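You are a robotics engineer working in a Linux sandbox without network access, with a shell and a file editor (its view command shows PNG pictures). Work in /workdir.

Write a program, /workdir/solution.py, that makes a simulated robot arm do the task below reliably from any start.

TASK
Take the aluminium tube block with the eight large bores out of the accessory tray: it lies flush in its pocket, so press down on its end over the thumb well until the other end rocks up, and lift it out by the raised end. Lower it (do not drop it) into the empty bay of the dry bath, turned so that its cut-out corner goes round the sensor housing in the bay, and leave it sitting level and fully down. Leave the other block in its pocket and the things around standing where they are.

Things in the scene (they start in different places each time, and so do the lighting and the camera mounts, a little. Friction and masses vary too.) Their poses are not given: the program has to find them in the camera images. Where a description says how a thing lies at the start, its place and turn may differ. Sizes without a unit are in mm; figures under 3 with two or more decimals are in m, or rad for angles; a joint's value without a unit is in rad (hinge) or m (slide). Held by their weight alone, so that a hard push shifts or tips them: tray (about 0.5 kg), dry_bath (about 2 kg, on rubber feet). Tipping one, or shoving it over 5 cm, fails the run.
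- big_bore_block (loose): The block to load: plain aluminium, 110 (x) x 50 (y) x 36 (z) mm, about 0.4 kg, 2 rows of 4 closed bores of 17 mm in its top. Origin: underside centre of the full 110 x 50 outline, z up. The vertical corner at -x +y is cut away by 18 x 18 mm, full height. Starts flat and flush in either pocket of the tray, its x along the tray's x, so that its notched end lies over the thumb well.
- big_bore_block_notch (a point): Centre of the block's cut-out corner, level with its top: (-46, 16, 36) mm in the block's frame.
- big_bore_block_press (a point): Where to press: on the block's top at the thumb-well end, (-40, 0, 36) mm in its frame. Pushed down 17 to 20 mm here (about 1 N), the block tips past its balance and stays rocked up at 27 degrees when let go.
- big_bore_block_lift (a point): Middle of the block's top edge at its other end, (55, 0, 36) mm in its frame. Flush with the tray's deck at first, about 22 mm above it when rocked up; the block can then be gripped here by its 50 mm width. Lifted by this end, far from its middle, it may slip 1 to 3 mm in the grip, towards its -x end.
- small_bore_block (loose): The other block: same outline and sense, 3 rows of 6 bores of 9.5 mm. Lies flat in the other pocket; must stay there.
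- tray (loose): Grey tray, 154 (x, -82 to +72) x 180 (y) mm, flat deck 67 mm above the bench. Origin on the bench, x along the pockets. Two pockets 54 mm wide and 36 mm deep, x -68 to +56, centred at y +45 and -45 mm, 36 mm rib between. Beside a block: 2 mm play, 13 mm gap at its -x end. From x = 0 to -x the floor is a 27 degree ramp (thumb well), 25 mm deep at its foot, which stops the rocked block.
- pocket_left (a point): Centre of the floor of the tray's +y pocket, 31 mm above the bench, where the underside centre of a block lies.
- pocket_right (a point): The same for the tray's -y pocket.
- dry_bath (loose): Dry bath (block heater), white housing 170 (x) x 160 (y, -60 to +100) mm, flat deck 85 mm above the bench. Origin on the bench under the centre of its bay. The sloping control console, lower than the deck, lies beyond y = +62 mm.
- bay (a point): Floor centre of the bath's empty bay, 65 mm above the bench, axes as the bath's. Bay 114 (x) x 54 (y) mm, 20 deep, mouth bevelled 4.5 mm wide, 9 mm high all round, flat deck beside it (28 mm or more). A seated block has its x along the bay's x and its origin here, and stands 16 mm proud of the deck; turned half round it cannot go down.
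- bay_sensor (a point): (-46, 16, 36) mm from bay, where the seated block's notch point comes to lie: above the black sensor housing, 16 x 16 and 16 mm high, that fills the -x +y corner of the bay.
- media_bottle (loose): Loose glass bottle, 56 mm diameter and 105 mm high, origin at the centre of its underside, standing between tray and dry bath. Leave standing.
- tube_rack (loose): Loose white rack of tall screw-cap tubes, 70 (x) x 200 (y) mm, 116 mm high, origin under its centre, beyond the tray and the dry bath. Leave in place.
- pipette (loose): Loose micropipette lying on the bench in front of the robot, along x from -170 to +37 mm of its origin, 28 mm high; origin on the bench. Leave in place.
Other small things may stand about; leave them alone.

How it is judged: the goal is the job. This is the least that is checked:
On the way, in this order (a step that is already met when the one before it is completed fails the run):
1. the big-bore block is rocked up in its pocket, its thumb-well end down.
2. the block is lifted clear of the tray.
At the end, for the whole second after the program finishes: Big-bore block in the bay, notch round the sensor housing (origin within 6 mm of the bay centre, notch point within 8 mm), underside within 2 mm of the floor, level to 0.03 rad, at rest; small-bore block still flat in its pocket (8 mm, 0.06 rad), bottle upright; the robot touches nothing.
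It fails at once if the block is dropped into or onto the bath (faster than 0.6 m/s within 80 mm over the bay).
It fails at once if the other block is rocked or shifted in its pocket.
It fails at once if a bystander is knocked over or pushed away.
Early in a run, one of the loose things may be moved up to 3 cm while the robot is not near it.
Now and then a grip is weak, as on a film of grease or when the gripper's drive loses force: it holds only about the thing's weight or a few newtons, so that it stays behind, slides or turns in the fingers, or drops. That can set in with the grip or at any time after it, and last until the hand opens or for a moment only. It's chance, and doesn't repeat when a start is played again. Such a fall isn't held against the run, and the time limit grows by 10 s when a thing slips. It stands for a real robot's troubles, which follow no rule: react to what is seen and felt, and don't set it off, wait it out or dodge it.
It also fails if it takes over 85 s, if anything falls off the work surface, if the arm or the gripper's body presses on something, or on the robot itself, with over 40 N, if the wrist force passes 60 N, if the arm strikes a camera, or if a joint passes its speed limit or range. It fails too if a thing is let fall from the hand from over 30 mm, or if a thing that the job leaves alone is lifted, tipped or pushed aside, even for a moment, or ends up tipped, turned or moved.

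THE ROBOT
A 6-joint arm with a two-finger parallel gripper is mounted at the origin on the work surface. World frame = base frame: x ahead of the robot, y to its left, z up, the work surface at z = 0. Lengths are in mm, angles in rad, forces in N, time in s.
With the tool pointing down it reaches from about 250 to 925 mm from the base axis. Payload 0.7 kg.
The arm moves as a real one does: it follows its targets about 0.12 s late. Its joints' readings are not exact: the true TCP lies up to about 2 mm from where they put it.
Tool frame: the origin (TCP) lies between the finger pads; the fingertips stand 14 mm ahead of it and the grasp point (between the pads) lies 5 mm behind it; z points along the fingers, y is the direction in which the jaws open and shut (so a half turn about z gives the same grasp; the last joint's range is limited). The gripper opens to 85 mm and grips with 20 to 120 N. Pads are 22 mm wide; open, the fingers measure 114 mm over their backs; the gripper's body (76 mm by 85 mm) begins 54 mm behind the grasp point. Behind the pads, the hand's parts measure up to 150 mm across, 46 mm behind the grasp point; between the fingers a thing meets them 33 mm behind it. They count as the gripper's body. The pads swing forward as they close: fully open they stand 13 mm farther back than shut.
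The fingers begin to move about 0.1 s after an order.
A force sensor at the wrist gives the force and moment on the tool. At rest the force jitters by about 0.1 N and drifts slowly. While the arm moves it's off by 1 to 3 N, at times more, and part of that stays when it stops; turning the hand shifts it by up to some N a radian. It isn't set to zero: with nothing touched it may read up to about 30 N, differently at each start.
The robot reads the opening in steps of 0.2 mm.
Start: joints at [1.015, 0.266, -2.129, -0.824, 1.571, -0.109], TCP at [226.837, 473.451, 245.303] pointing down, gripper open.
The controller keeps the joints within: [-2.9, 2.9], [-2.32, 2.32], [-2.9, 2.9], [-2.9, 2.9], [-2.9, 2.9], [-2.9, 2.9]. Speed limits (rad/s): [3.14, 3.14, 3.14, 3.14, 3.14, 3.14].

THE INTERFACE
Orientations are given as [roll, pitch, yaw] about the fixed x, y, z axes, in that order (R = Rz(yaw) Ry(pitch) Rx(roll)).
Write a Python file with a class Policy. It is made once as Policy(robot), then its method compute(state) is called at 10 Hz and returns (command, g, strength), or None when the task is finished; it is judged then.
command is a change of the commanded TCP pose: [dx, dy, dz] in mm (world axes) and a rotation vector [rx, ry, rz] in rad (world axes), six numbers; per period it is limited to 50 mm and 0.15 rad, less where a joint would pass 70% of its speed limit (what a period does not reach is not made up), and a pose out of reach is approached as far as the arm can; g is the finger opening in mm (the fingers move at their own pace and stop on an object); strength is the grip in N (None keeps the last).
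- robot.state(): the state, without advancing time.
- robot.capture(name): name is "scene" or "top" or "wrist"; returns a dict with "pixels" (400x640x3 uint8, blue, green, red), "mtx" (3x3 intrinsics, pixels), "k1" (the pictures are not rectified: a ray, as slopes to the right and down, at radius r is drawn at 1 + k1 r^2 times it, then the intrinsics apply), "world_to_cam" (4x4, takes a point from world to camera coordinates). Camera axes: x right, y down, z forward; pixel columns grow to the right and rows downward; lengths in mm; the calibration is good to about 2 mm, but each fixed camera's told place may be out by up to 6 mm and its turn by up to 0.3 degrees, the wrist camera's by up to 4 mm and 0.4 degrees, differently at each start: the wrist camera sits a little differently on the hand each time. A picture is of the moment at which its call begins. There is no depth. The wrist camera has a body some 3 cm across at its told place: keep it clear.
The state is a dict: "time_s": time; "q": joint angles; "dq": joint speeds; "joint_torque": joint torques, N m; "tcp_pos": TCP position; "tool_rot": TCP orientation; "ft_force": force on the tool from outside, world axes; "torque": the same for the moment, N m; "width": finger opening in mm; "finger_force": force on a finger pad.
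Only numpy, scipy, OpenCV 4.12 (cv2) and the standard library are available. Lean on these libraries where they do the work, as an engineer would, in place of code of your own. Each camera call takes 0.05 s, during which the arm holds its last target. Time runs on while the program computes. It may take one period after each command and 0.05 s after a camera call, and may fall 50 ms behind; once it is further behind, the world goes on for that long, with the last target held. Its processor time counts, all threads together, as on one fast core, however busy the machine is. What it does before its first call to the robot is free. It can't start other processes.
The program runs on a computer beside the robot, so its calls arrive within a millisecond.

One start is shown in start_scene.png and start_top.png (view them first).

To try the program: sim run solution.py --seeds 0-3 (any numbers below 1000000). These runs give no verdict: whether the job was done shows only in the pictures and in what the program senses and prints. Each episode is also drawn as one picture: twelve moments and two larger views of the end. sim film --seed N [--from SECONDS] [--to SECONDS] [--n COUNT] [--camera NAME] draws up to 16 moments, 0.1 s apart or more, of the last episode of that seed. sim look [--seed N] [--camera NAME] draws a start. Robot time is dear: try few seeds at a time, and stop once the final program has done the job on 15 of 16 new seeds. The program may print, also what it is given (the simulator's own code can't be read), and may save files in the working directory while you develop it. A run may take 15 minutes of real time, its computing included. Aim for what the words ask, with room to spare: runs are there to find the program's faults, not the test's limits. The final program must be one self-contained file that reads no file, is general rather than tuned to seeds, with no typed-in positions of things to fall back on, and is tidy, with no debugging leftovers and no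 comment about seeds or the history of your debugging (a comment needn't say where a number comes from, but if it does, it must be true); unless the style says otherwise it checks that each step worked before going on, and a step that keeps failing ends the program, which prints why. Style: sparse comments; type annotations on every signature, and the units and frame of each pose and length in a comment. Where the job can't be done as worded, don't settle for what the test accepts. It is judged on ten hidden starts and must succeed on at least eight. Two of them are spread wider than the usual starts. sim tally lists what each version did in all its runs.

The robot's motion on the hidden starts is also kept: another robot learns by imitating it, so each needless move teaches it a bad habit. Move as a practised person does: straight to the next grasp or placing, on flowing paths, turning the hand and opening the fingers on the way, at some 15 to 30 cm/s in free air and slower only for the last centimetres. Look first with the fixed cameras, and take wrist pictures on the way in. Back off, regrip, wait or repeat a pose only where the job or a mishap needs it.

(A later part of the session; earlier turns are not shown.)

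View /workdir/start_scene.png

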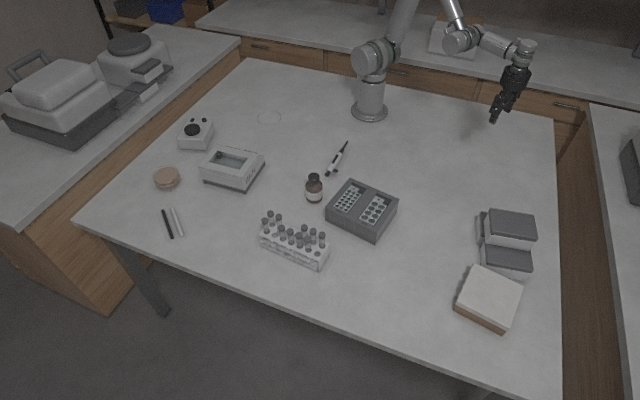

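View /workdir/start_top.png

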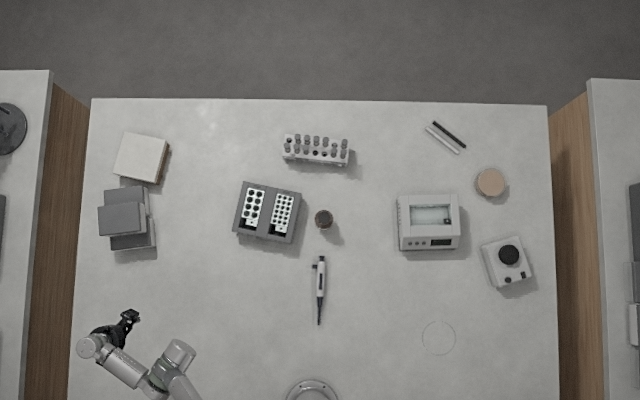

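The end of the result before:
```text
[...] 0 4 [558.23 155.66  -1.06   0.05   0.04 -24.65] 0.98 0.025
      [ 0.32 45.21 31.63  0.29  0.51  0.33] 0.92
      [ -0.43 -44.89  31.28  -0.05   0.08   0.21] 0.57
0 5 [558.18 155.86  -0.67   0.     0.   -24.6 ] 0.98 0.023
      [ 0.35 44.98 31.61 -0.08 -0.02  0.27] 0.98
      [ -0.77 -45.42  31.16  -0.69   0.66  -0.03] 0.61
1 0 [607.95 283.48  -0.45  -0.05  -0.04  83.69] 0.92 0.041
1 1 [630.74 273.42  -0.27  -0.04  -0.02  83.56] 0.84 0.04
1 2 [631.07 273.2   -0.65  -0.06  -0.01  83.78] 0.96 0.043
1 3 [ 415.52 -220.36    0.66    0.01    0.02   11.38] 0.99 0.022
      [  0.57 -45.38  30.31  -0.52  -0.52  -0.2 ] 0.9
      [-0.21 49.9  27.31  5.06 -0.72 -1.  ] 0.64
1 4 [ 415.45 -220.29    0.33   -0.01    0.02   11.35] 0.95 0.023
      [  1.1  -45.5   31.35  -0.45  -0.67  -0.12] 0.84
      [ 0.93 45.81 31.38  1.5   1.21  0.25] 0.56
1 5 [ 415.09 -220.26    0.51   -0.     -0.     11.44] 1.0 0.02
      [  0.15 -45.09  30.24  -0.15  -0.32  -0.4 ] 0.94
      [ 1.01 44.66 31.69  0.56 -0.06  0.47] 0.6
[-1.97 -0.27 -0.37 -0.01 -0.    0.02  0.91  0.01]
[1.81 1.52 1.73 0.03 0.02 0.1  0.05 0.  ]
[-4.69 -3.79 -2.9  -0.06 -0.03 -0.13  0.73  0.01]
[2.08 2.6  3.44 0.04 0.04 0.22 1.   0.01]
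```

```bash
cd /workdir; sed -i 's/((-7, 43.2, -0.5), (7, 43.2, -0.5))/((-7, 43.9, -0.5), (7, 43.9, -0.5))/; s/43.6, -2.0), (11, 48.6, -2.0)/43.9, -1.6), (11, 48.6, -1.6)/' dev/b_vis.py; python3 dev/t1.py | sed -n '1p;4p' ; python3 dev/t1.py | tail -4
cat > dev/c_arm.py <<'E'


PERIOD = 0.1  # s
DOWN = pose(roll=np.pi)  # the tool's axes when it points down


def joints(hand: Array) -> Array:
    # joint angles (rad) for a TCP pose (mm, world); nan when out of reach
    wrist = hand[:3, 3] - 201.8 * hand[:3, 2]
    with np.errstate(invalid="ignore"):
        base = np.arctan2(wrist[1], wrist[0]) - np.arcsin(min(1, 57.2 / norm(wrist[:2])))
        lean, roll, spin = Rotation.from_matrix((pose(yaw=-base) @ hand @ DOWN)[:3, :3]).as_euler("YXZ")
        out = wrist[:2] @ (np.cos(base), np.sin(base)) - 167.2 * np.cos(lean)
        up = wrist[2] - 254.8 + 167.2 * np.sin(lean)
        elbow = np.arccos((out**2 + up**2 - 460.7**2 - 343.8**2) / (2 * 460.7 * 343.8))
    shoulder = np.arctan2(out, up) - np.arctan2(343.8 * np.sin(elbow), 460.7 + 343.8 * np.cos(elbow))
    return np.array([base, shoulder, -elbow, lean + np.pi / 2 - shoulder - elbow, roll + np.pi / 2, -spin])


def reachable(hand: Array) -> bool:
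    # TCP pose: mm, world
    return bool(np.all(np.abs(joints(hand)) < (2.8, 2.2, 2.85, 2.8, 2.6, 2.87)))


@dataclass
class Stroke:
    """A smooth change of the TCP's pose. Strokes that overlap in time add up to a curved path."""

    shift: Array  # mm, world
    spin: float  # rad, about world z
    tilt: Array  # rad, rotation vector, tool frame
    progress: Array  # share done after each period
    tick: int = 0


class Arm:
    def __init__(self, state: dict[str, Any]) -> None:
        self.sense(state)
        self.base = self.sent = self.goal = self.hand  # TCP poses: mm, world
        self.strokes: list[Stroke] = []
        self.opening = 85.0  # mm
        self.strength = 40.0  # N

    def sense(self, state: dict[str, Any]) -> None:
        self.state = state
        self.hand = pose(*state["tcp_pos"], *state["tool_rot"])  # mm, world
        self.force = np.array(state["ft_force"])  # N, world
        self.width = float(state["width"])  # mm

    def aim(self, goal: Array, speed: float = 280, ramp: int = 5, periods: int = 1) -> None:
        """Add a stroke from the present goal to a new one, lasting at least the given periods."""
        # goal: TCP pose, mm, world; speed: mm/s; ramp: periods to get up to speed
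        spin = float((joints(goal) - joints(self.goal))[[0, 5]] @ (1, -1))
        tilt = Rotation.from_matrix((pose(yaw=spin) @ self.goal)[:3, :3].T @ goal[:3, :3]).as_rotvec()
        shift = goal[:3, 3] - self.goal[:3, 3]
        duration = max(norm(shift) / speed, np.hypot(spin, 1.5 * norm(tilt)) / 1.1)
        rates = np.convolve(np.ones(max(int(np.ceil(duration / PERIOD)), periods - ramp + 1, 1)),
                            np.hanning(ramp + 2)[1:-1])
        self.strokes.append(Stroke(shift, spin, tilt, np.cumsum(rates) / rates.sum()))
        self.goal = goal

    def remaining(self) -> int:
        return max((len(stroke.progress) - stroke.tick for stroke in self.strokes), default=0)

    def halt(self) -> None:
        self.strokes = []
        self.base = self.goal = self.sent

    def command(self) -> Command:
        target = self.base.copy()
        for stroke in self.strokes:
            share = stroke.progress[min(stroke.tick, len(stroke.progress) - 1)]
            stroke.tick += 1
            target[:3, 3] += share * stroke.shift
            target[:3, :3] = (pose(yaw=share * stroke.spin)[:3, :3] @ target[:3, :3]
                              @ Rotation.from_rotvec(share * stroke.tilt).as_matrix())
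        turn = Rotation.from_matrix(target[:3, :3] @ self.sent[:3, :3].T).as_rotvec()
        change = np.concatenate([target[:3, 3] - self.sent[:3, 3], turn])
        self.sent = target
        if self.remaining() <= 0:
            self.halt()
        return change, self.opening, self.strength

    def run(self, lead: int = 0, stop: Callable[[], bool] = lambda: False) -> Steps:
        """Follow the strokes until lead periods before their end (after it, if negative); True if stopped."""
        for _ in range(self.remaining() - lead):
            yield self.command()
            if stop():
                self.halt()
                return True
        return False
E
cat > dev/d_pol.py <<'E'


ROCK = np.radians(27)


class Policy:
    def __init__(self, robot: Any) -> None:
        self.robot = robot
        self.arm = Arm(robot.state())
        self.steps = self.job()

    def compute(self, state):
        self.arm.sense(state)
        return next(self.steps, None)

    def wrist(self):
        self.arm.sense(self.robot.state())
        view = View(self.robot.capture("wrist"), self.mend)
        for part in hand_parts(self.arm.width):
            view.hide(apply(self.arm.hand, part))
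        return view

    def job(self):
        arm = self.arm
        top = View(self.robot.capture("top"))
        self.mend, s = calibrate_wrist(View(self.robot.capture("wrist")), arm.hand)
        (tray, s1), y = max(((match(top, d, 67), y) for y, d in TRAY_DRAWINGS.items()), key=lambda e: e[0][1])
        bath, s2 = match(top, BATH_DRAWING, 80)
        note("start", s, tray, s1, y, bath, s2)
        def pressing(angle):
            return tray @ pose(0, y, 31, pitch=-angle) @ pose(-40, -2, 36, pitch=angle - 0.4) @ pose(11, 0, tip_reach(0)) @ DOWN
        arm.opening = 0
        arm.aim(pose(z=85) @ pressing(0))
        yield from arm.run(4)
        view = self.wrist()
        tray, s = search_bench(view, TRAY_EDGES, tray, 45)
        note("tray", tray, s, [fit(view, BLOCK_EDGES, tray @ pose(0, k, 31), (2, 2, 1, .01, .01, .02))[1] for k in (y, -y)])
        arm.aim(pose(z=10) @ pressing(0), 180)
        yield from arm.run(3)
        tray, s = search_bench(self.wrist(), TRAY_EDGES, tray, 6)
        note("tray", tray, s)
        arm.aim(pressing(0), 50, 3)
        yield from arm.run(1)
        arm.aim(pressing(0.4), 45, 3)
        yield from arm.run(-1)
        block = tray @ pose(0, y, 31, pitch=-ROCK)
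        grip = pose(45, 0, 25 + tip_reach(50)) @ DOWN
        arm.aim(pose(z=24) @ pressing(0), 150, 3)
        yield from arm.run(3)
        arm.aim(block @ pose(z=24) @ grip, 130)
        yield from arm.run(arm.remaining() - 1)
        arm.opening = 66
        yield from arm.run(3)
        view = self.wrist()
        block, s = fit(view, BLOCK_EDGES, block, (2, 2, 1, .01, .02, .02))
        note("rocked", inv(tray) @ block, s, *fit(view, TRAY_EDGES, tray, (2, 2, 1, .002, .002, .02)))
        arm.aim(block @ grip, 70, 3, 7)
        yield from arm.run(0)
        arm.opening, arm.strength = 0, 120
        yield from arm.run(-2)
        bath, s = match(View(self.robot.capture("top")), BATH_DRAWING, 80, bath)
        note("bath", bath, s)
        yield from arm.run(-4)
        b, s = fit(self.wrist(), BLOCK_EDGES, block, (2, 2, 2, .02, .05, .02))
        note("held", inv(b) @ arm.hand @ DOWN, s)
        arm.aim(tray @ pose(3, y, 31 + 75, pitch=-ROCK) @ grip, 130)
        yield from arm.run(4)
        arm.aim(tray @ pose(-5, y, 130) @ grip, 150)
        yield from arm.run(arm.remaining() - 3)
        arm.aim(bath @ pose(z=130) @ grip)
        yield from arm.run(4)
        for z, v, r in ((95, 120, 39), (64, 45, 6)):
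            view = self.wrist()
            b, s = fit(view, BLOCK_EDGES, arm.hand @ inv(grip), (2, 2, 2, .02, .05, .02))
            grip = inv(b) @ arm.hand
            note("held", grip @ DOWN, s)
            view.hide(apply(b, BLOCK_CORNERS))
            bath, s = search_bench(view, BATH_EDGES, bath, r)
            note("bath", bath, s)
            arm.aim(bath @ pose(z=z) @ grip, v, 4)
            f0 = arm.force
            yield from arm.run(1 if z > 70 else -3, lambda: arm.force[2] - f0[2] > 6)
        arm.opening = 66
        yield from arm.run(-4)
        arm.aim(pose(z=70) @ arm.goal, 200)
        yield from arm.run(0)
        b, s = fit(self.wrist(), BLOCK_EDGES, bath @ pose(z=65), (2, 2, 2, .02, .05, .02))
        note("seated", inv(bath) @ b, s)
E
cat > dev/z_log.py <<'E'


import pickle as _pk, time as _tm
np.set_printoptions(precision=2,suppress=True,linewidth=170)
_L=dict(states=[],pics=[],notes=[])
def six(T): return np.r_[T[:3,3],Rotation.from_matrix(T[:3,:3]).as_euler('xyz',degrees=True)].round(1)
def _fmt(x):
    if isinstance(x,np.ndarray) and x.shape==(4,4): return str(six(x))
    if isinstance(x,(tuple,list)): return '('+' '.join(_fmt(k) for k in x)+')'
    return '%.2f'%x if isinstance(x,float) else str(x)
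def note(*a): print('%.1f'%(_L['states'][-1]['time_s'] if _L['states'] else 0),*[_fmt(x) for x in a])
class _R:
    def __init__(s,r): s.r=r
    def state(s): return s.r.state()
    def capture(s,n):
        st=s.r.state();c=s.r.capture(n);_L['pics'].append((n,st,c));return c
_P=Policy
class Policy(_P):
    def __init__(s,r): super().__init__(_R(r))
    def compute(s,st):
        _L['states'].append(st);out=None
        try:
            out=super().compute(st);st['sent']=s.arm.sent;st['g']=s.arm.opening
            if out is not None and '_tamper' in globals(): out=_tamper(s,st,out)
        finally:
            if out is None:
                _L['mend']=getattr(s,'mend',None);n='data/run_%s_%d.pkl'%(_TAG,abs(_L['states'][0]['ft_force'][0])*100);print('log',n);_pk.dump(_L,open(n,'wb'))
        return out
E
cat > dev/mk.sh <<'E'
cd /workdir; cat dev/a_geom.py dev/b_vis.py dev/c_arm.py dev/d_pol.py > solution.py
t=$1; shift; (cat solution.py dev/z_log.py "$@"; echo "_TAG='$t'") > dev/run.py
E
cat > dev/show.py <<'E'
import pickle,sys,cv2,numpy as np
np.set_printoptions(precision=1,suppress=True,linewidth=170,floatmode='fixed')
L=pickle.load(open(sys.argv[1],'rb'));a,b=map(float,sys.argv[2:4]) if len(sys.argv)>2 else (0,0)
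S=[s for s in L['states'] if a<=s['time_s']<=b and 'sent' in s]
for s in S: print('%.2f'%s['time_s'],s['tcp_pos'],s['sent'][:3,3],'F',s['ft_force']-S[0]['ft_force'],'T',((s['torque']-S[0]['torque'])*1000).astype(int),'w %.1f %d ff %.0f'%(s['width'],s['g'],s['finger_force']))
I=[cv2.putText(c['pixels'].copy(),'%s %.1f'%(n,st['time_s']),(5,20),0,.6,(0,255,255),2) for n,st,c in L['pics'][2:]]
if len(sys.argv)>4: I=I[int(sys.argv[4]):]
I=I[:12]
while len(I)%3:I.append(0*I[0])
cv2.imwrite('m.png',np.vstack([np.hstack(I[k:k+3]) for k in range(0,len(I),3)]))
E
sh dev/mk.sh a; sim run dev/run.py --seeds 0-1
```

```text
[-0.41 -0.01  0.98 -0.02 -0.04  0.05] 0.7833333333333333
[-0.13  0.02 -0.19  0.03  0.   -0.09] 0.8
[-1.88 -0.26 -0.72 -0.01 -0.03  0.02  0.77  0.01]
[1.82 1.51 1.78 0.02 0.01 0.08 0.04 0.  ]
[-4.64 -3.79 -3.48 -0.04 -0.05 -0.11  0.67  0.01]
[2.24 2.51 3.43 0.03 0.01 0.16 0.8  0.01]
seed 0: ran (12.66 s, 0.16 s of it while the program computed)
  peaks (forces smoothed over 0.04 s; joint_speed as a share of its limit): {'wrist_N': 22.58, 'joint_speed': 0.41}
  printed:
    0.0 start 0.77 [562. 156.   0.   0.   0. -25.] 0.70 45 [662. -80.   0.   0.   0. 105.] 0.68
    1.9 tray [558.3 156.7  -1.4   0.1   0.  -24.4] 0.99 (0.91 0.61)
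    2.5 tray [558.4 156.   -1.2   0.1   0.  -24.5] 1.00
    4.4 rocked [  0.8  44.   30.5  -0.2 -25.7   0.8] 0.83 [559.6 154.6  -1.3   0.1   0.  -24.9] 1.00
    5.3 bath [666. -96.   0.   0.   0. 107.] 0.70
    5.8 held [44.5 -0.1 36.6  0.7 -2.1 -0.2] 0.77
    8.8 held [45.2 -0.1 37.3  0.2 -0.3 -0.3] 0.76
    8.8 bath [682.6 -69.7   0.1   0.   -0.  106.9] 0.78
    9.5 held [45.5 -0.4 38.2 -0.  -0.1  0.1] 0.56
    9.5 bath [684.8 -76.3  -0.5   0.    0.  107.2] 0.55
    11.3 seated [-3.  -2.3 66.9  0.5  0.8  0.4] 0.50
    log data/run_a_752.pkl
seed 1: ran (14.46 s, 0.16 s of it while the program computed)
  peaks (forces smoothed over 0.04 s; joint_speed as a share of its limit): {'wrist_N': 6.05, 'joint_speed': 0.32}
  printed:
    0.0 start 0.80 [ 410. -208.    0.    0.    0.   10.] 0.83 -45 [602. 292.   0.   0.   0.  85.] 0.62
    3.0 tray [ 415.3 -220.1    0.2    0.     0.    11.4] 1.00 (0.81 0.59)
    3.6 tray [ 414.9 -220.3    0.3   -0.     0.    11.4] 1.00
    5.5 rocked [  0.6 -45.9  31.5  -0.4 -27.9   0.7] 0.73 [ 415.4 -220.4    0.1   -0.     0.    11.7] 0.98
    6.4 bath [626. 284.   0.   0.   0.  85.] 0.66
    6.9 held [45.3  0.3 38.4  1.2 -3.3  0.1] 0.71
    10.0 held [46.4 -0.3 39.   0.4 -0.  -0.5] 0.85
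    10.0 bath [631.1 273.1  -1.1  -0.    0.   83.8] 0.95
    10.6 held [46.7 -0.5 39.7  0.6  0.3 -0.4] 0.80
    10.6 bath [630.9 273.   -1.2  -0.   -0.   83.6] 0.88
    13.1 seated [ 2.1 -0.3 66.5  0.  -1.7 -0.5] 0.89
    log data/run_a_226.pkl
seed 0 drawn, picture: /workdir/pics/film_10_0.png
seed 1 drawn, picture: /workdir/pics/film_10_1.png
2 run
```

```bash
cd /workdir; python3 dev/show.py data/run_a_226.pkl 3.3 14; cp m.png m1.png; python3 dev/show.py data/run_a_752.pkl 2.5 14
```

View /workdir/m.png

View /workdir/m1.png

```text
3.31 [ 380.1 -243.6  166.8] [ 386.2 -265.5  138.8] F [0.0 0.0 0.0] T [0 0 0] w 0.0 0 ff 0
3.41 [ 383.2 -256.1  156.9] [ 387.5 -268.0  123.8] F [ 0.6 -0.7  0.5] T [ 0 26 -7] w 0.0 0 ff 0
3.51 [ 385.2 -262.4  143.6] [ 388.7 -270.3  110.1] F [-0.4 -0.0  0.2] T [28 19  2] w 0.0 0 ff 0
3.61 [ 386.6 -265.6  129.0] [ 389.5 -272.1   98.9] F [ 0.2  0.1 -0.8] T [28 31 13] w 0.0 0 ff 0
3.76 [ 387.8 -268.0  111.8] [ 389.8 -273.0   90.2] F [ 0.4  0.4 -0.4] T [40 20  5] w 0.0 0 ff 0
3.86 [ 388.8 -269.7  103.3] [ 389.8 -273.3   85.3] F [ 0.1  0.1 -0.2] T [27  0 -7] w 0.0 0 ff 0
3.96 [ 389.1 -270.7   94.5] [ 389.3 -273.4   83.1] F [-0.2  0.2 -0.9] T [29 38  1] w 0.0 0 ff 0
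4.06 [ 389.4 -271.6   88.2] [ 387.7 -273.7   80.4] F [ 0.4  0.3 -0.4] T [31 27 -1] w 0.0 0 ff 0
4.16 [ 389.1 -272.4   84.8] [ 385.5 -274.2   76.7] F [0.3 0.2 0.0] T [40 13  0] w 0.0 0 ff 0
4.26 [ 388.3 -273.5   82.1] [ 383.4 -274.6   73.0] F [0.3 0.9 1.7] T [211 -31  60] w 0.0 0 ff 1
4.36 [ 386.9 -275.3   78.8] [ 381.3 -275.0   69.3] F [-3.7  1.0  4.1] T [238 507 110] w -0.0 0 ff 2
4.46 [ 384.9 -276.1   74.8] [ 379.7 -275.4   66.5] F [-2.9 -0.1  2.3] T [ 43 424  44] w -0.0 0 ff 1
4.56 [ 382.6 -276.0   70.8] [ 379.1 -275.5   65.6] F [0.4 0.2 0.1] T [27 29 17] w -0.0 0 ff 0
4.66 [ 380.7 -275.6   67.5] [ 379.1 -275.5   65.6] F [ 0.3 -0.1 -0.3] T [21 29  0] w 0.0 0 ff 0
4.76 [ 379.7 -275.4   66.1] [ 380.0 -275.3   69.2] F [ 0.3  0.1 -0.2] T [24 47 10] w 0.0 0 ff 0
4.86 [ 379.5 -275.3   66.0] [ 382.7 -274.8   79.8] F [0.2 0.2 0.1] T [45 20  8] w 0.0 0 ff 0
4.96 [ 379.3 -275.1   67.5] [ 387.2 -273.8   93.8] F [-0.3 -0.2 -1.1] T [28 55  0] w 0.0 0 ff 0
5.06 [ 380.2 -275.2   76.4] [ 393.8 -272.3  104.2] F [-0.6 -0.0 -0.5] T [15 44  0] w 0.0 66 ff 0
5.16 [ 383.2 -273.5   89.1] [ 402.5 -270.2  107.2] F [-0.3 -0.2  0.2] T [55 43  4] w 0.0 66 ff 0
5.26 [ 389.5 -272.6  100.3] [ 413.2 -267.6  106.4] F [-0.3  0.5 -0.2] T [20 16 -5] w 13.4 66 ff 0
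5.36 [ 399.1 -271.0  105.8] [ 423.9 -264.9  105.7] F [ 0.0 -0.5  0.5] T [ 30  31 -12] w 28.3 66 ff 0
5.46 [ 410.5 -268.4  107.8] [ 432.3 -262.9  104.1] F [0.1 0.0 0.1] T [40 40  2] w 43.2 66 ff 0
5.61 [ 423.7 -264.7  106.6] [ 437.8 -261.7  100.8] F [-0.2  0.4 -0.1] T [37 61  0] w 64.9 66 ff 0
5.71 [ 430.9 -263.0  105.0] [ 440.8 -261.1   96.6] F [-0.1 -0.0 -0.6] T [39 40  6] w 66.1 66 ff 0
5.81 [ 436.7 -261.7  101.7] [ 442.9 -260.8   92.5] F [ 0.1 -0.0 -0.3] T [ 31  51 -11] w 66.1 66 ff 0
5.91 [ 440.3 -260.9   97.5] [ 445.0 -260.4   88.4] F [-0.1  0.5 -0.4] T [ 44  69 -11] w 66.1 66 ff 0
6.01 [ 442.7 -260.5   93.3] [ 446.6 -260.1   85.3] F [-0.1  0.1 -0.1] T [38 54 10] w 66.1 66 ff 0
6.11 [ 444.7 -260.2   89.3] [ 447.1 -260.1   84.3] F [ 0.0  0.4 -0.3] T [43 59  8] w 66.1 66 ff 0
6.21 [ 446.2 -259.9   86.1] [ 447.1 -260.1   84.3] F [-0.0  0.2 -0.2] T [26 90  0] w 66.1 0 ff 0
6.31 [ 447.0 -259.7   84.7] [ 447.1 -260.1   84.3] F [ 0.0  0.1 -0.3] T [58 80 22] w 66.1 0 ff 0
6.41 [ 447.2 -259.8   84.7] [ 447.1 -260.1   84.3] F [-0.1  0.1 -0.1] T [51 62  0] w 52.9 0 ff 0
6.56 [ 447.5 -259.8   85.2] [ 447.1 -260.1   84.3] F [-1.6  1.2  3.6] T [358 220 100] w 46.0 0 ff 122
6.66 [ 447.5 -259.8   85.2] [ 447.1 -260.1   84.3] F [-1.8  1.4  3.6] T [370 216 101] w 46.0 0 ff 122
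6.76 [ 447.5 -259.8   85.2] [ 447.1 -260.1   84.3] F [-1.8  1.5  3.7] T [368 213  96] w 46.0 0 ff 122
6.86 [ 447.5 -259.8   85.2] [ 447.2 -260.0   85.3] F [-1.7  1.5  3.6] T [354 221  86] w 46.0 0 ff 122
7.01 [ 447.5 -259.8   85.2] [ 447.4 -260.0   89.4] F [-1.7  1.3  3.7] T [354 212  99] w 46.0 0 ff 122
7.11 [ 447.4 -259.8   85.2] [ 447.7 -259.9   97.7] F [ 0.8 -0.3  5.1] T [ -68 -384  -69] w 46.0 0 ff 122
7.21 [ 446.7 -259.5   86.3] [ 448.2 -259.7  109.0] F [-0.8 -0.2 -6.6] T [-46 489  -8] w 46.0 0 ff 123
7.31 [ 447.5 -259.4   93.9] [ 448.7 -259.6  121.3] F [-0.2 -0.3 -5.7] T [-30 328   0] w 46.0 0 ff 124
7.41 [ 448.6 -259.7  105.5] [ 449.2 -259.4  133.7] F [-0.1 -0.4 -5.3] T [-13 324 -15] w 46.0 0 ff 124
7.51 [ 449.0 -259.4  117.8] [ 449.9 -259.2  145.1] F [ 0.1 -0.5 -5.0] T [-11 309   1] w 46.0 0 ff 124
7.61 [ 448.8 -258.5  129.7] [ 450.8 -259.0  153.7] F [-0.0 -0.0 -5.5] T [-19 304  -2] w 46.0 0 ff 124
7.71 [ 448.8 -257.9  140.4] [ 452.2 -258.7  158.5] F [ 0.0  0.0 -5.0] T [ -7 310  -5] w 46.0 0 ff 124
7.81 [ 449.5 -257.9  149.1] [ 454.6 -256.1  160.5] F [-0.4  0.2 -4.4] T [-25 271  -4] w 46.0 0 ff 124
7.91 [ 450.8 -257.4  154.5] [ 458.9 -246.9  161.6] F [-0.3 -0.4 -4.6] T [-55 241 -20] w 46.0 0 ff 124
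8.01 [ 453.2 -254.6  157.3] [ 465.8 -228.8  162.6] F [-0.6 -0.5 -4.6] T [-119  169  -16] w 46.0 0 ff 124
8.11 [ 457.4 -246.0  158.8] [ 474.6 -204.0  163.7] F [-0.1 -1.0 -4.7] T [-141   57  -12] w 46.0 0 ff 124
8.21 [ 463.9 -229.6  160.0] [ 483.8 -177.1  164.7] F [ 0.1 -0.3 -5.7] T [-133  -67  -15] w 46.0 0 ff 124
8.31 [ 472.3 -206.6  161.2] [ 492.6 -150.2  165.4] F [-0.2  0.2 -4.4] T [ -59 -216    6] w 46.0 0 ff 124
8.41 [ 481.5 -180.2  162.4] [ 500.8 -123.5  165.7] F [ 1.7 -0.3 -4.2] T [   4 -333    9] w 46.0 0 ff 124
8.51 [ 490.5 -153.2  163.5] [508.6 -96.9 165.8] F [ 1.5  0.1 -4.8] T [  34 -423    1] w 46.0 0 ff 124
8.61 [ 498.8 -126.4  164.1] [516.1 -70.2 165.8] F [ 1.4  0.9 -5.3] T [  69 -447    0] w 46.0 0 ff 124
8.71 [506.5 -99.8 164.6] [523.7 -43.6 165.7] F [ 1.4 -0.1 -5.3] T [  79 -447   25] w 46.0 0 ff 124
8.81 [514.2 -73.5 166.3] [531.3 -17.0 165.7] F [ 1.8 -0.3 -4.9] T [  78 -420   10] w 46.0 0 ff 124
8.91 [522.0 -47.1 167.8] [538.9   9.6 165.7] F [ 0.6 -0.2 -5.4] T [  79 -446   23] w 46.0 0 ff 124
9.01 [529.5 -20.6 167.9] [546.5  36.2 165.7] F [ 1.1 -0.0 -5.6] T [  95 -418   19] w 46.0 0 ff 124
9.11 [537.0   5.9 167.9] [554.1  62.8 165.7] F [ 1.5 -0.2 -4.7] T [  96 -424   13] w 46.0 0 ff 124
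9.21 [544.6  32.4 167.9] [561.7  89.4 165.7] F [ 2.0  0.2 -4.0] T [  77 -414   16] w 46.0 0 ff 124
9.31 [552.1  59.0 167.9] [569.2 116.0 165.7] F [ 2.2  0.3 -4.9] T [ 110 -385   22] w 46.0 0 ff 124
9.41 [559.7  85.5 167.9] [576.8 142.6 165.6] F [ 1.8  0.7 -5.4] T [  92 -403   39] w 46.0 0 ff 124
9.51 [567.2 112.1 167.9] [584.4 169.2 165.6] F [ 1.8  0.3 -5.0] T [  94 -377   47] w 46.0 0 ff 124
9.61 [574.8 138.6 167.9] [592.0 195.8 165.6] F [ 1.7  0.6 -4.6] T [ 108 -391   39] w 46.0 0 ff 124
9.71 [582.4 165.2 167.9] [599.6 222.4 165.6] F [ 2.5  0.6 -4.1] T [ 112 -385   57] w 46.0 0 ff 124
9.81 [589.9 191.7 167.9] [607.2 249.0 165.6] F [ 3.0 -0.0 -3.8] T [ 101 -375   86] w 46.0 0 ff 124
9.91 [597.5 218.3 167.9] [614.8 275.6 165.6] F [ 2.4  0.5 -4.9] T [  84 -356   90] w 46.0 0 ff 124
10.01 [605.1 244.9 167.9] [622.0 299.6 164.1] F [ 2.7  0.8 -4.6] T [ 100 -358  100] w 46.0 0 ff 124
10.16 [613.7 276.5 167.5] [628.1 315.7 158.6] F [ 1.8 -0.1 -4.2] T [  19 -294   96] w 46.0 0 ff 124
10.26 [619.9 295.4 166.4] [632.5 321.8 149.2] F [ 3.3  0.9 -3.2] T [ 150 -346   92] w 46.0 0 ff 124
10.36 [626.2 312.0 161.9] [635.0 321.2 139.8] F [ 3.5  2.1 -3.6] T [ 261 -370  116] w 46.0 0 ff 124
10.46 [630.3 319.9 152.6] [636.0 319.6 134.4] F [ 3.4  2.2 -3.9] T [ 257 -408  126] w 46.0 0 ff 124
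10.56 [632.3 321.2 141.7] [636.3 319.2 132.3] F [ 2.9  0.7 -5.8] T [ 136 -380  127] w 46.0 0 ff 124
10.71 [633.6 321.9 134.0] [636.3 319.2 130.1] F [ 2.7  0.8 -5.0] T [ 112 -353  119] w 46.0 0 ff 124
10.81 [634.6 322.1 133.1] [636.4 319.2 126.4] F [ 2.6  1.2 -4.6] T [ 134 -347  125] w 46.0 0 ff 124
10.91 [635.6 321.3 131.3] [636.4 319.2 122.0] F [ 2.9  1.0 -4.3] T [  92 -356  116] w 46.0 0 ff 124
11.01 [636.4 320.8 128.1] [636.4 319.2 117.7] F [ 2.6  0.8 -4.6] T [ 105 -346  120] w 46.0 0 ff 124
11.11 [637.1 320.5 124.1] [636.5 319.3 113.4] F [ 2.6  0.9 -4.6] T [ 102 -347  118] w 46.0 0 ff 124
11.21 [637.6 320.4 119.9] [636.5 319.3 109.0] F [ 2.7  0.8 -4.4] T [ 105 -354  130] w 46.0 0 ff 124
11.31 [638.1 320.4 115.8] [636.5 319.3 105.3] F [ 2.6  1.2 -4.6] T [ 102 -341  108] w 46.0 0 ff 124
11.41 [638.2 320.3 111.5] [636.6 319.3 103.1] F [ 3.1  1.0 -5.0] T [ 126 -380  124] w 46.0 0 ff 124
11.51 [637.5 319.9 107.0] [636.6 319.3 102.5] F [ 2.9  0.7 -5.2] T [ 106 -346  110] w 46.0 0 ff 124
11.61 [637.1 319.6 104.2] [636.6 319.3 102.5] F [ 2.5  1.0 -5.0] T [ 116 -353  111] w 46.0 0 ff 124
11.71 [637.5 319.7 104.1] [636.6 319.3 102.5] F [ 2.3  0.7 -1.9] T [  59 -313  113] w 46.0 0 ff 124
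11.81 [637.5 319.7 104.1] [636.6 319.3 102.5] F [ 2.2  0.9 -2.2] T [ 118 -292  112] w 46.0 0 ff 124
11.91 [637.5 319.7 104.1] [636.6 319.3 102.5] F [ 2.8  1.2 -1.6] T [ 151 -446  117] w 46.0 66 ff 124
12.01 [637.5 319.7 104.0] [636.6 319.3 102.5] F [ 3.1  1.1 -1.1] T [ 183 -506  106] w 46.0 66 ff 124
12.11 [637.2 319.4 103.5] [636.6 319.3 102.5] F [2.8 0.9 0.6] T [ -97 -336  103] w 59.2 66 ff 0
12.21 [637.2 319.4 103.5] [636.6 319.3 102.5] F [2.7 0.9 0.3] T [-105 -324  109] w 65.9 66 ff 0
12.31 [637.1 319.4 103.5] [636.6 319.3 104.0] F [2.7 0.9 0.4] T [-117 -337  113] w 66.1 66 ff 0
12.41 [637.2 319.4 103.5] [636.6 319.3 109.8] F [2.7 0.8 0.5] T [-122 -325   95] w 66.1 66 ff 0
12.51 [636.9 319.3 103.3] [636.6 319.3 121.5] F [2.7 1.1 1.2] T [-125 -352  125] w 66.1 66 ff 0
12.61 [634.9 318.5 104.7] [636.6 319.3 137.5] F [ 2.8  1.2 -0.4] T [-121 -344  108] w 66.1 66 ff 0
12.71 [633.8 318.0 114.9] [636.6 319.3 153.6] F [2.3 0.4 0.2] T [-111 -318  110] w 66.1 66 ff 0
12.81 [635.1 318.6 132.4] [636.6 319.3 165.2] F [2.9 1.2 0.5] T [-105 -335  105] w 66.1 66 ff 0
12.91 [635.7 318.8 149.2] [636.6 319.3 171.1] F [3.3 0.9 0.9] T [-123 -339  110] w 66.1 66 ff 0
13.01 [636.1 319.0 162.2] [636.6 319.3 172.5] F [2.7 0.4 1.4] T [-114 -311  125] w 66.1 66 ff 0
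13.11 [636.6 319.2 169.8] [636.6 319.3 172.5] F [2.7 1.4 1.1] T [-123 -330  121] w 66.1 66 ff 0
2.51 [545.7 211.1 129.4] [544.4 210.1  97.5] F [0.0 0.0 0.0] T [0 0 0] w 0.0 0 ff 0
2.66 [546.0 211.2 112.4] [544.2 209.9  88.7] F [0.4 0.4 0.6] T [26  5 10] w 0.0 0 ff 0
2.76 [545.9 211.1 102.9] [544.2 209.7  83.8] F [0.8 0.9 0.1] T [34 10 20] w 0.0 0 ff 0
2.86 [545.0 210.8  92.5] [543.7 209.8  81.6] F [0.3 0.2 0.2] T [17 27 22] w 0.0 0 ff 0
2.96 [544.2 210.5  85.6] [542.3 210.5  78.8] F [0.3 0.5 0.3] T [18 14 11] w 0.0 0 ff 0
3.06 [543.9 210.3  82.6] [540.3 211.4  75.2] F [0.6 0.5 0.5] T [19 -4 12] w 0.0 0 ff 0
3.16 [543.1 210.1  80.4] [538.3 212.3  71.5] F [-4.0  3.6  5.6] T [439 434  74] w -0.0 0 ff 3
3.26 [541.9 209.7  77.2] [536.3 213.2  67.8] F [-1.9  3.0  3.9] T [399 266 118] w -0.0 0 ff 2
3.36 [539.6 210.1  72.7] [534.8 213.9  65.0] F [-2.4  2.1  2.6] T [323 319  45] w -0.0 0 ff 2
3.46 [537.4 211.2  68.6] [534.4 214.1  64.1] F [0.3 0.4 0.5] T [15  4 -2] w -0.0 0 ff 0
3.56 [535.7 212.4  65.6] [534.4 214.1  64.1] F [0.3 0.2 0.1] T [24 33 11] w 0.0 0 ff 0
3.66 [534.8 213.3  64.4] [535.2 213.7  67.6] F [0.2 0.3 0.1] T [20 20  1] w 0.0 0 ff 0
3.76 [534.6 213.7  64.3] [537.6 212.6  78.3] F [0.3 0.4 0.3] T [23  7  1] w 0.0 0 ff 0
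3.86 [534.4 213.6  65.4] [541.9 210.7  92.3] F [ 0.3  0.3 -0.5] T [ 10  46 -15] w 0.0 0 ff 0
3.96 [535.2 214.0  74.1] [548.1 208.1 102.7] F [ 0.1  0.8 -0.3] T [37 26 -7] w 0.0 66 ff 0
4.06 [537.6 213.1  87.2] [556.3 204.7 105.7] F [0.0 0.3 1.1] T [30 35 -3] w 0.0 66 ff 0
4.16 [544.0 211.2  98.7] [566.6 200.5 104.9] F [ 0.2 -0.4  0.9] T [10  7 14] w 13.4 66 ff 0
4.26 [553.7 207.4 104.9] [576.8 196.3 104.2] F [ 0.2 -0.0 -0.0] T [33 77  1] w 28.3 66 ff 0
4.36 [564.6 202.6 107.6] [584.8 193.0 102.5] F [0.1 0.4 0.4] T [27 39 14] w 43.2 66 ff 0
4.51 [576.8 196.7 105.4] [590.3 190.6  98.9] F [0.2 0.4 0.5] T [36 79 12] w 64.9 66 ff 0
4.61 [583.6 193.9 103.4] [593.5 189.1  94.3] F [0.3 0.6 0.8] T [25 70 12] w 66.1 66 ff 0
4.71 [589.3 191.2  99.8] [595.8 187.9  89.8] F [0.3 0.2 0.9] T [39 57 26] w 66.1 66 ff 0
4.81 [593.0 189.2  95.3] [598.1 186.8  85.4] F [0.2 0.1 0.5] T [38 90 24] w 66.1 66 ff 0
4.91 [595.5 188.0  90.7] [599.8 185.9  82.0] F [0.6 0.4 0.6] T [27 85 36] w 66.1 66 ff 0
5.01 [597.8 187.0  86.4] [600.4 185.6  80.9] F [0.5 0.2 0.5] T [29 76 20] w 66.1 66 ff 0
5.11 [599.4 186.2  83.0] [600.4 185.6  80.9] F [0.1 0.3 0.3] T [31 62 22] w 66.1 0 ff 0
5.21 [600.2 185.8  81.5] [600.4 185.6  80.9] F [0.3 0.2 0.4] T [13 54 15] w 66.1 0 ff 0
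5.31 [600.4 185.8  81.4] [600.4 185.6  80.9] F [0.3 0.3 0.6] T [25 56 34] w 52.9 0 ff 0
5.46 [600.8 185.8  81.9] [600.4 185.6  80.9] F [-2.7 -1.1  5.7] T [-389  448 -107] w 46.6 0 ff 122
5.56 [600.8 185.8  81.9] [600.4 185.6  80.9] F [-2.6 -1.0  5.8] T [-392  458 -107] w 46.6 0 ff 122
5.66 [600.8 185.8  81.9] [600.4 185.6  80.9] F [-2.6 -0.9  5.7] T [-412  439 -101] w 46.6 0 ff 122
5.76 [600.8 185.8  81.9] [600.4 185.6  81.9] F [-2.6 -1.0  5.7] T [-394  442 -109] w 46.6 0 ff 122
5.91 [600.8 185.8  81.9] [600.4 185.6  86.2] F [-2.7 -0.9  5.7] T [-389  442 -109] w 46.6 0 ff 122
6.01 [600.8 185.8  81.9] [600.6 185.6  94.6] F [-2.7 -0.9  5.6] T [-377  448 -104] w 46.6 0 ff 122
6.11 [600.4 185.8  82.9] [600.8 185.6 106.2] F [ 0.3  0.3 -5.1] T [102 301  15] w 46.6 0 ff 123
6.21 [601.3 185.7  90.8] [601.0 185.6 118.9] F [-0.2 -1.0 -4.6] T [-62 343 -82] w 46.6 0 ff 124
6.31 [602.1 185.5 103.7] [601.2 185.6 131.6] F [-0.2  0.1 -4.1] T [130 286   8] w 46.6 0 ff 124
6.41 [602.4 184.9 117.6] [601.5 185.5 143.3] F [ 0.2  0.4 -4.0] T [123 283  24] w 46.6 0 ff 124
6.51 [602.5 184.4 130.7] [602.2 185.3 152.1] F [-0.6  0.1 -4.0] T [135 288  24] w 46.6 0 ff 124
6.61 [601.8 184.2 141.8] [603.4 184.7 157.0] F [ 0.4 -0.1 -3.4] T [ 43 217   6] w 46.6 0 ff 124
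6.71 [599.4 185.5 148.9] [605.1 183.1 159.0] F [ 0.1  0.8 -3.7] T [173 305  26] w 46.6 0 ff 124
6.81 [600.0 186.0 154.2] [607.4 178.6 160.1] F [ 0.2  0.5 -3.9] T [146 145  -7] w 46.6 0 ff 124
6.91 [601.7 184.6 157.2] [610.4 170.5 161.2] F [-0.2  1.2 -3.7] T [116  27 -21] w 46.6 0 ff 124
7.01 [603.9 180.4 158.7] [613.8 159.5 162.3] F [ 0.2  1.0 -4.1] T [  72 -120  -65] w 46.6 0 ff 124
7.11 [606.7 172.8 159.8] [617.2 147.7 163.4] F [ 0.2  1.6 -4.2] T [ -15 -272 -113] w 46.6 0 ff 124
7.21 [610.0 162.3 160.8] [620.2 136.1 164.1] F [ 0.3  1.2 -4.5] T [-126 -431 -144] w 46.6 0 ff 124
7.31 [613.6 150.5 162.1] [622.7 124.7 164.5] F [ 0.8  1.3 -4.7] T [-190 -619 -217] w 46.6 0 ff 124
7.41 [617.0 138.8 163.3] [624.7 113.6 164.7] F [ 0.3  1.9 -4.6] T [-187 -753 -230] w 46.6 0 ff 124
7.51 [619.6 127.6 164.0] [626.6 102.5 164.7] F [ 0.3  2.1 -5.2] T [-153 -831 -244] w 46.6 0 ff 124
7.61 [621.5 116.6 164.1] [628.4  91.4 164.8] F [ 0.1  2.2 -5.5] T [-127 -846 -274] w 46.6 0 ff 124
7.71 [623.3 105.6 164.0] [630.3  80.3 164.9] F [-0.2  3.0 -5.3] T [ -97 -863 -287] w 46.6 0 ff 124
7.81 [625.1  94.6 164.0] [632.2  69.2 164.9] F [ 0.2  3.0 -5.4] T [ -67 -895 -315] w 46.6 0 ff 124
7.91 [627.0  83.6 164.3] [634.1  58.1 165.0] F [-0.5  3.8 -4.6] T [ -45 -905 -325] w 46.6 0 ff 124
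8.01 [628.9  72.6 164.7] [635.9  47.0 165.0] F [-0.9  2.7 -5.4] T [   0 -898 -327] w 46.6 0 ff 124
8.11 [630.9  61.5 165.3] [637.8  35.9 165.1] F [-1.0  3.1 -4.7] T [  13 -899 -334] w 46.6 0 ff 124
8.21 [632.9  50.5 166.1] [639.7  24.7 165.1] F [-2.0  3.9 -4.8] T [  51 -906 -338] w 46.6 0 ff 124
8.31 [634.9  39.5 167.1] [641.6  13.6 165.2] F [-1.6  3.2 -5.2] T [  77 -874 -369] w 46.6 0 ff 124
8.41 [636.9  28.4 168.2] [643.5   2.5 165.3] F [-1.8  3.4 -4.9] T [ 117 -878 -343] w 46.6 0 ff 124
8.51 [639.0  17.4 169.3] [645.3  -8.6 165.3] F [-2.2  4.6 -5.0] T [ 141 -863 -334] w 46.6 0 ff 124
8.61 [640.9   6.3 169.4] [647.2 -19.7 165.4] F [-2.4  3.0 -5.8] T [ 182 -857 -361] w 46.6 0 ff 124
8.71 [642.7  -4.7 169.4] [649.1 -30.8 165.4] F [-2.6  3.0 -4.5] T [ 194 -838 -340] w 46.6 0 ff 124
8.81 [644.6 -15.8 169.4] [651.4 -40.0 164.3] F [-2.7  3.7 -5.6] T [ 225 -806 -339] w 46.6 0 ff 124
8.96 [646.9 -28.9 169.4] [654.7 -44.1 160.2] F [-3.7  3.1 -5.1] T [ 274 -753 -354] w 46.6 0 ff 124
9.06 [649.1 -36.0 168.4] [659.0 -42.1 153.1] F [-4.1  2.7 -4.5] T [ 216 -749 -350] w 46.6 0 ff 124
9.16 [652.0 -40.5 164.7] [663.4 -36.3 144.8] F [-3.4  2.6 -4.3] T [ 166 -765 -337] w 46.6 0 ff 124
9.26 [655.3 -41.0 157.8] [667.0 -30.6 137.7] F [-4.1  3.2 -4.7] T [ 285 -694 -316] w 46.6 0 ff 124
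9.36 [660.6 -39.4 149.5] [669.1 -27.3 133.5] F [-3.5  2.9 -5.0] T [ 198 -771 -352] w 46.6 0 ff 124
9.46 [664.8 -33.8 140.7] [669.7 -26.5 131.8] F [-3.6  3.1 -5.3] T [ 296 -783 -327] w 46.6 0 ff 124
9.61 [668.0 -28.0 133.7] [669.8 -26.9 129.6] F [-3.5  3.2 -5.1] T [ 283 -754 -320] w 46.6 0 ff 124
9.71 [669.3 -27.0 132.5] [670.1 -27.7 125.8] F [-3.8  3.2 -5.1] T [ 275 -766 -335] w 46.6 0 ff 124
9.81 [670.0 -26.9 130.7] [670.4 -28.6 121.4] F [-3.9  3.1 -4.8] T [ 242 -716 -337] w 46.6 0 ff 124
9.91 [670.8 -27.0 127.5] [670.7 -29.5 117.1] F [-3.9  3.3 -5.0] T [ 277 -736 -337] w 46.6 0 ff 124
10.01 [671.7 -27.1 123.5] [671.0 -30.5 112.7] F [-4.1  3.4 -5.4] T [ 259 -717 -336] w 46.6 0 ff 124
10.11 [673.8 -27.4 121.3] [671.0 -30.5 112.7] F [-7.0  3.4 13.0] T [ 126  245 -430] w 46.6 66 ff 126
10.21 [676.0 -27.7 121.3] [671.0 -30.5 112.7] F [-8.4  4.1 23.8] T [ 212  708 -460] w 46.6 66 ff 127
10.31 [675.2 -27.6 118.0] [671.0 -30.5 112.7] F [-4.3  3.0 -1.4] T [ 103 -737 -322] w 59.8 66 ff 0
10.41 [674.6 -27.6 116.1] [671.0 -30.5 112.7] F [-3.9  3.3 -0.6] T [ 110 -786 -298] w 65.9 66 ff 0
10.51 [673.5 -27.8 114.9] [671.0 -30.5 114.1] F [-3.8  3.3 -0.5] T [  99 -778 -323] w 66.1 66 ff 0
10.61 [672.5 -28.7 114.2] [671.0 -30.5 120.0] F [-3.8  3.0 -0.6] T [ 107 -792 -331] w 66.1 66 ff 0
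10.71 [671.4 -29.4 113.3] [671.0 -30.5 131.6] F [-3.5  3.0 -0.4] T [ 109 -805 -340] w 66.1 66 ff 0
10.81 [669.4 -29.6 115.3] [671.0 -30.5 147.7] F [-4.0  2.8 -1.4] T [  77 -818 -325] w 66.1 66 ff 0
10.91 [667.7 -29.6 125.4] [671.0 -30.5 163.7] F [-3.2  3.0 -2.0] T [ 105 -839 -326] w 66.1 66 ff 0
11.01 [668.4 -29.8 141.9] [671.0 -30.5 175.4] F [-3.8  3.0 -0.6] T [  67 -812 -325] w 66.1 66 ff 0
11.11 [669.0 -29.9 158.2] [671.0 -30.5 181.2] F [-3.8  2.7 -0.6] T [  91 -811 -350] w 66.1 66 ff 0
11.21 [669.4 -29.9 171.0] [671.0 -30.5 182.7] F [-4.1  3.7 -0.6] T [  96 -799 -325] w 66.1 66 ff 0
11.31 [670.2 -30.0 179.0] [671.0 -30.5 182.7] F [-3.9  2.9 -0.1] T [ 101 -806 -306] w 66.1 66 ff 0
```

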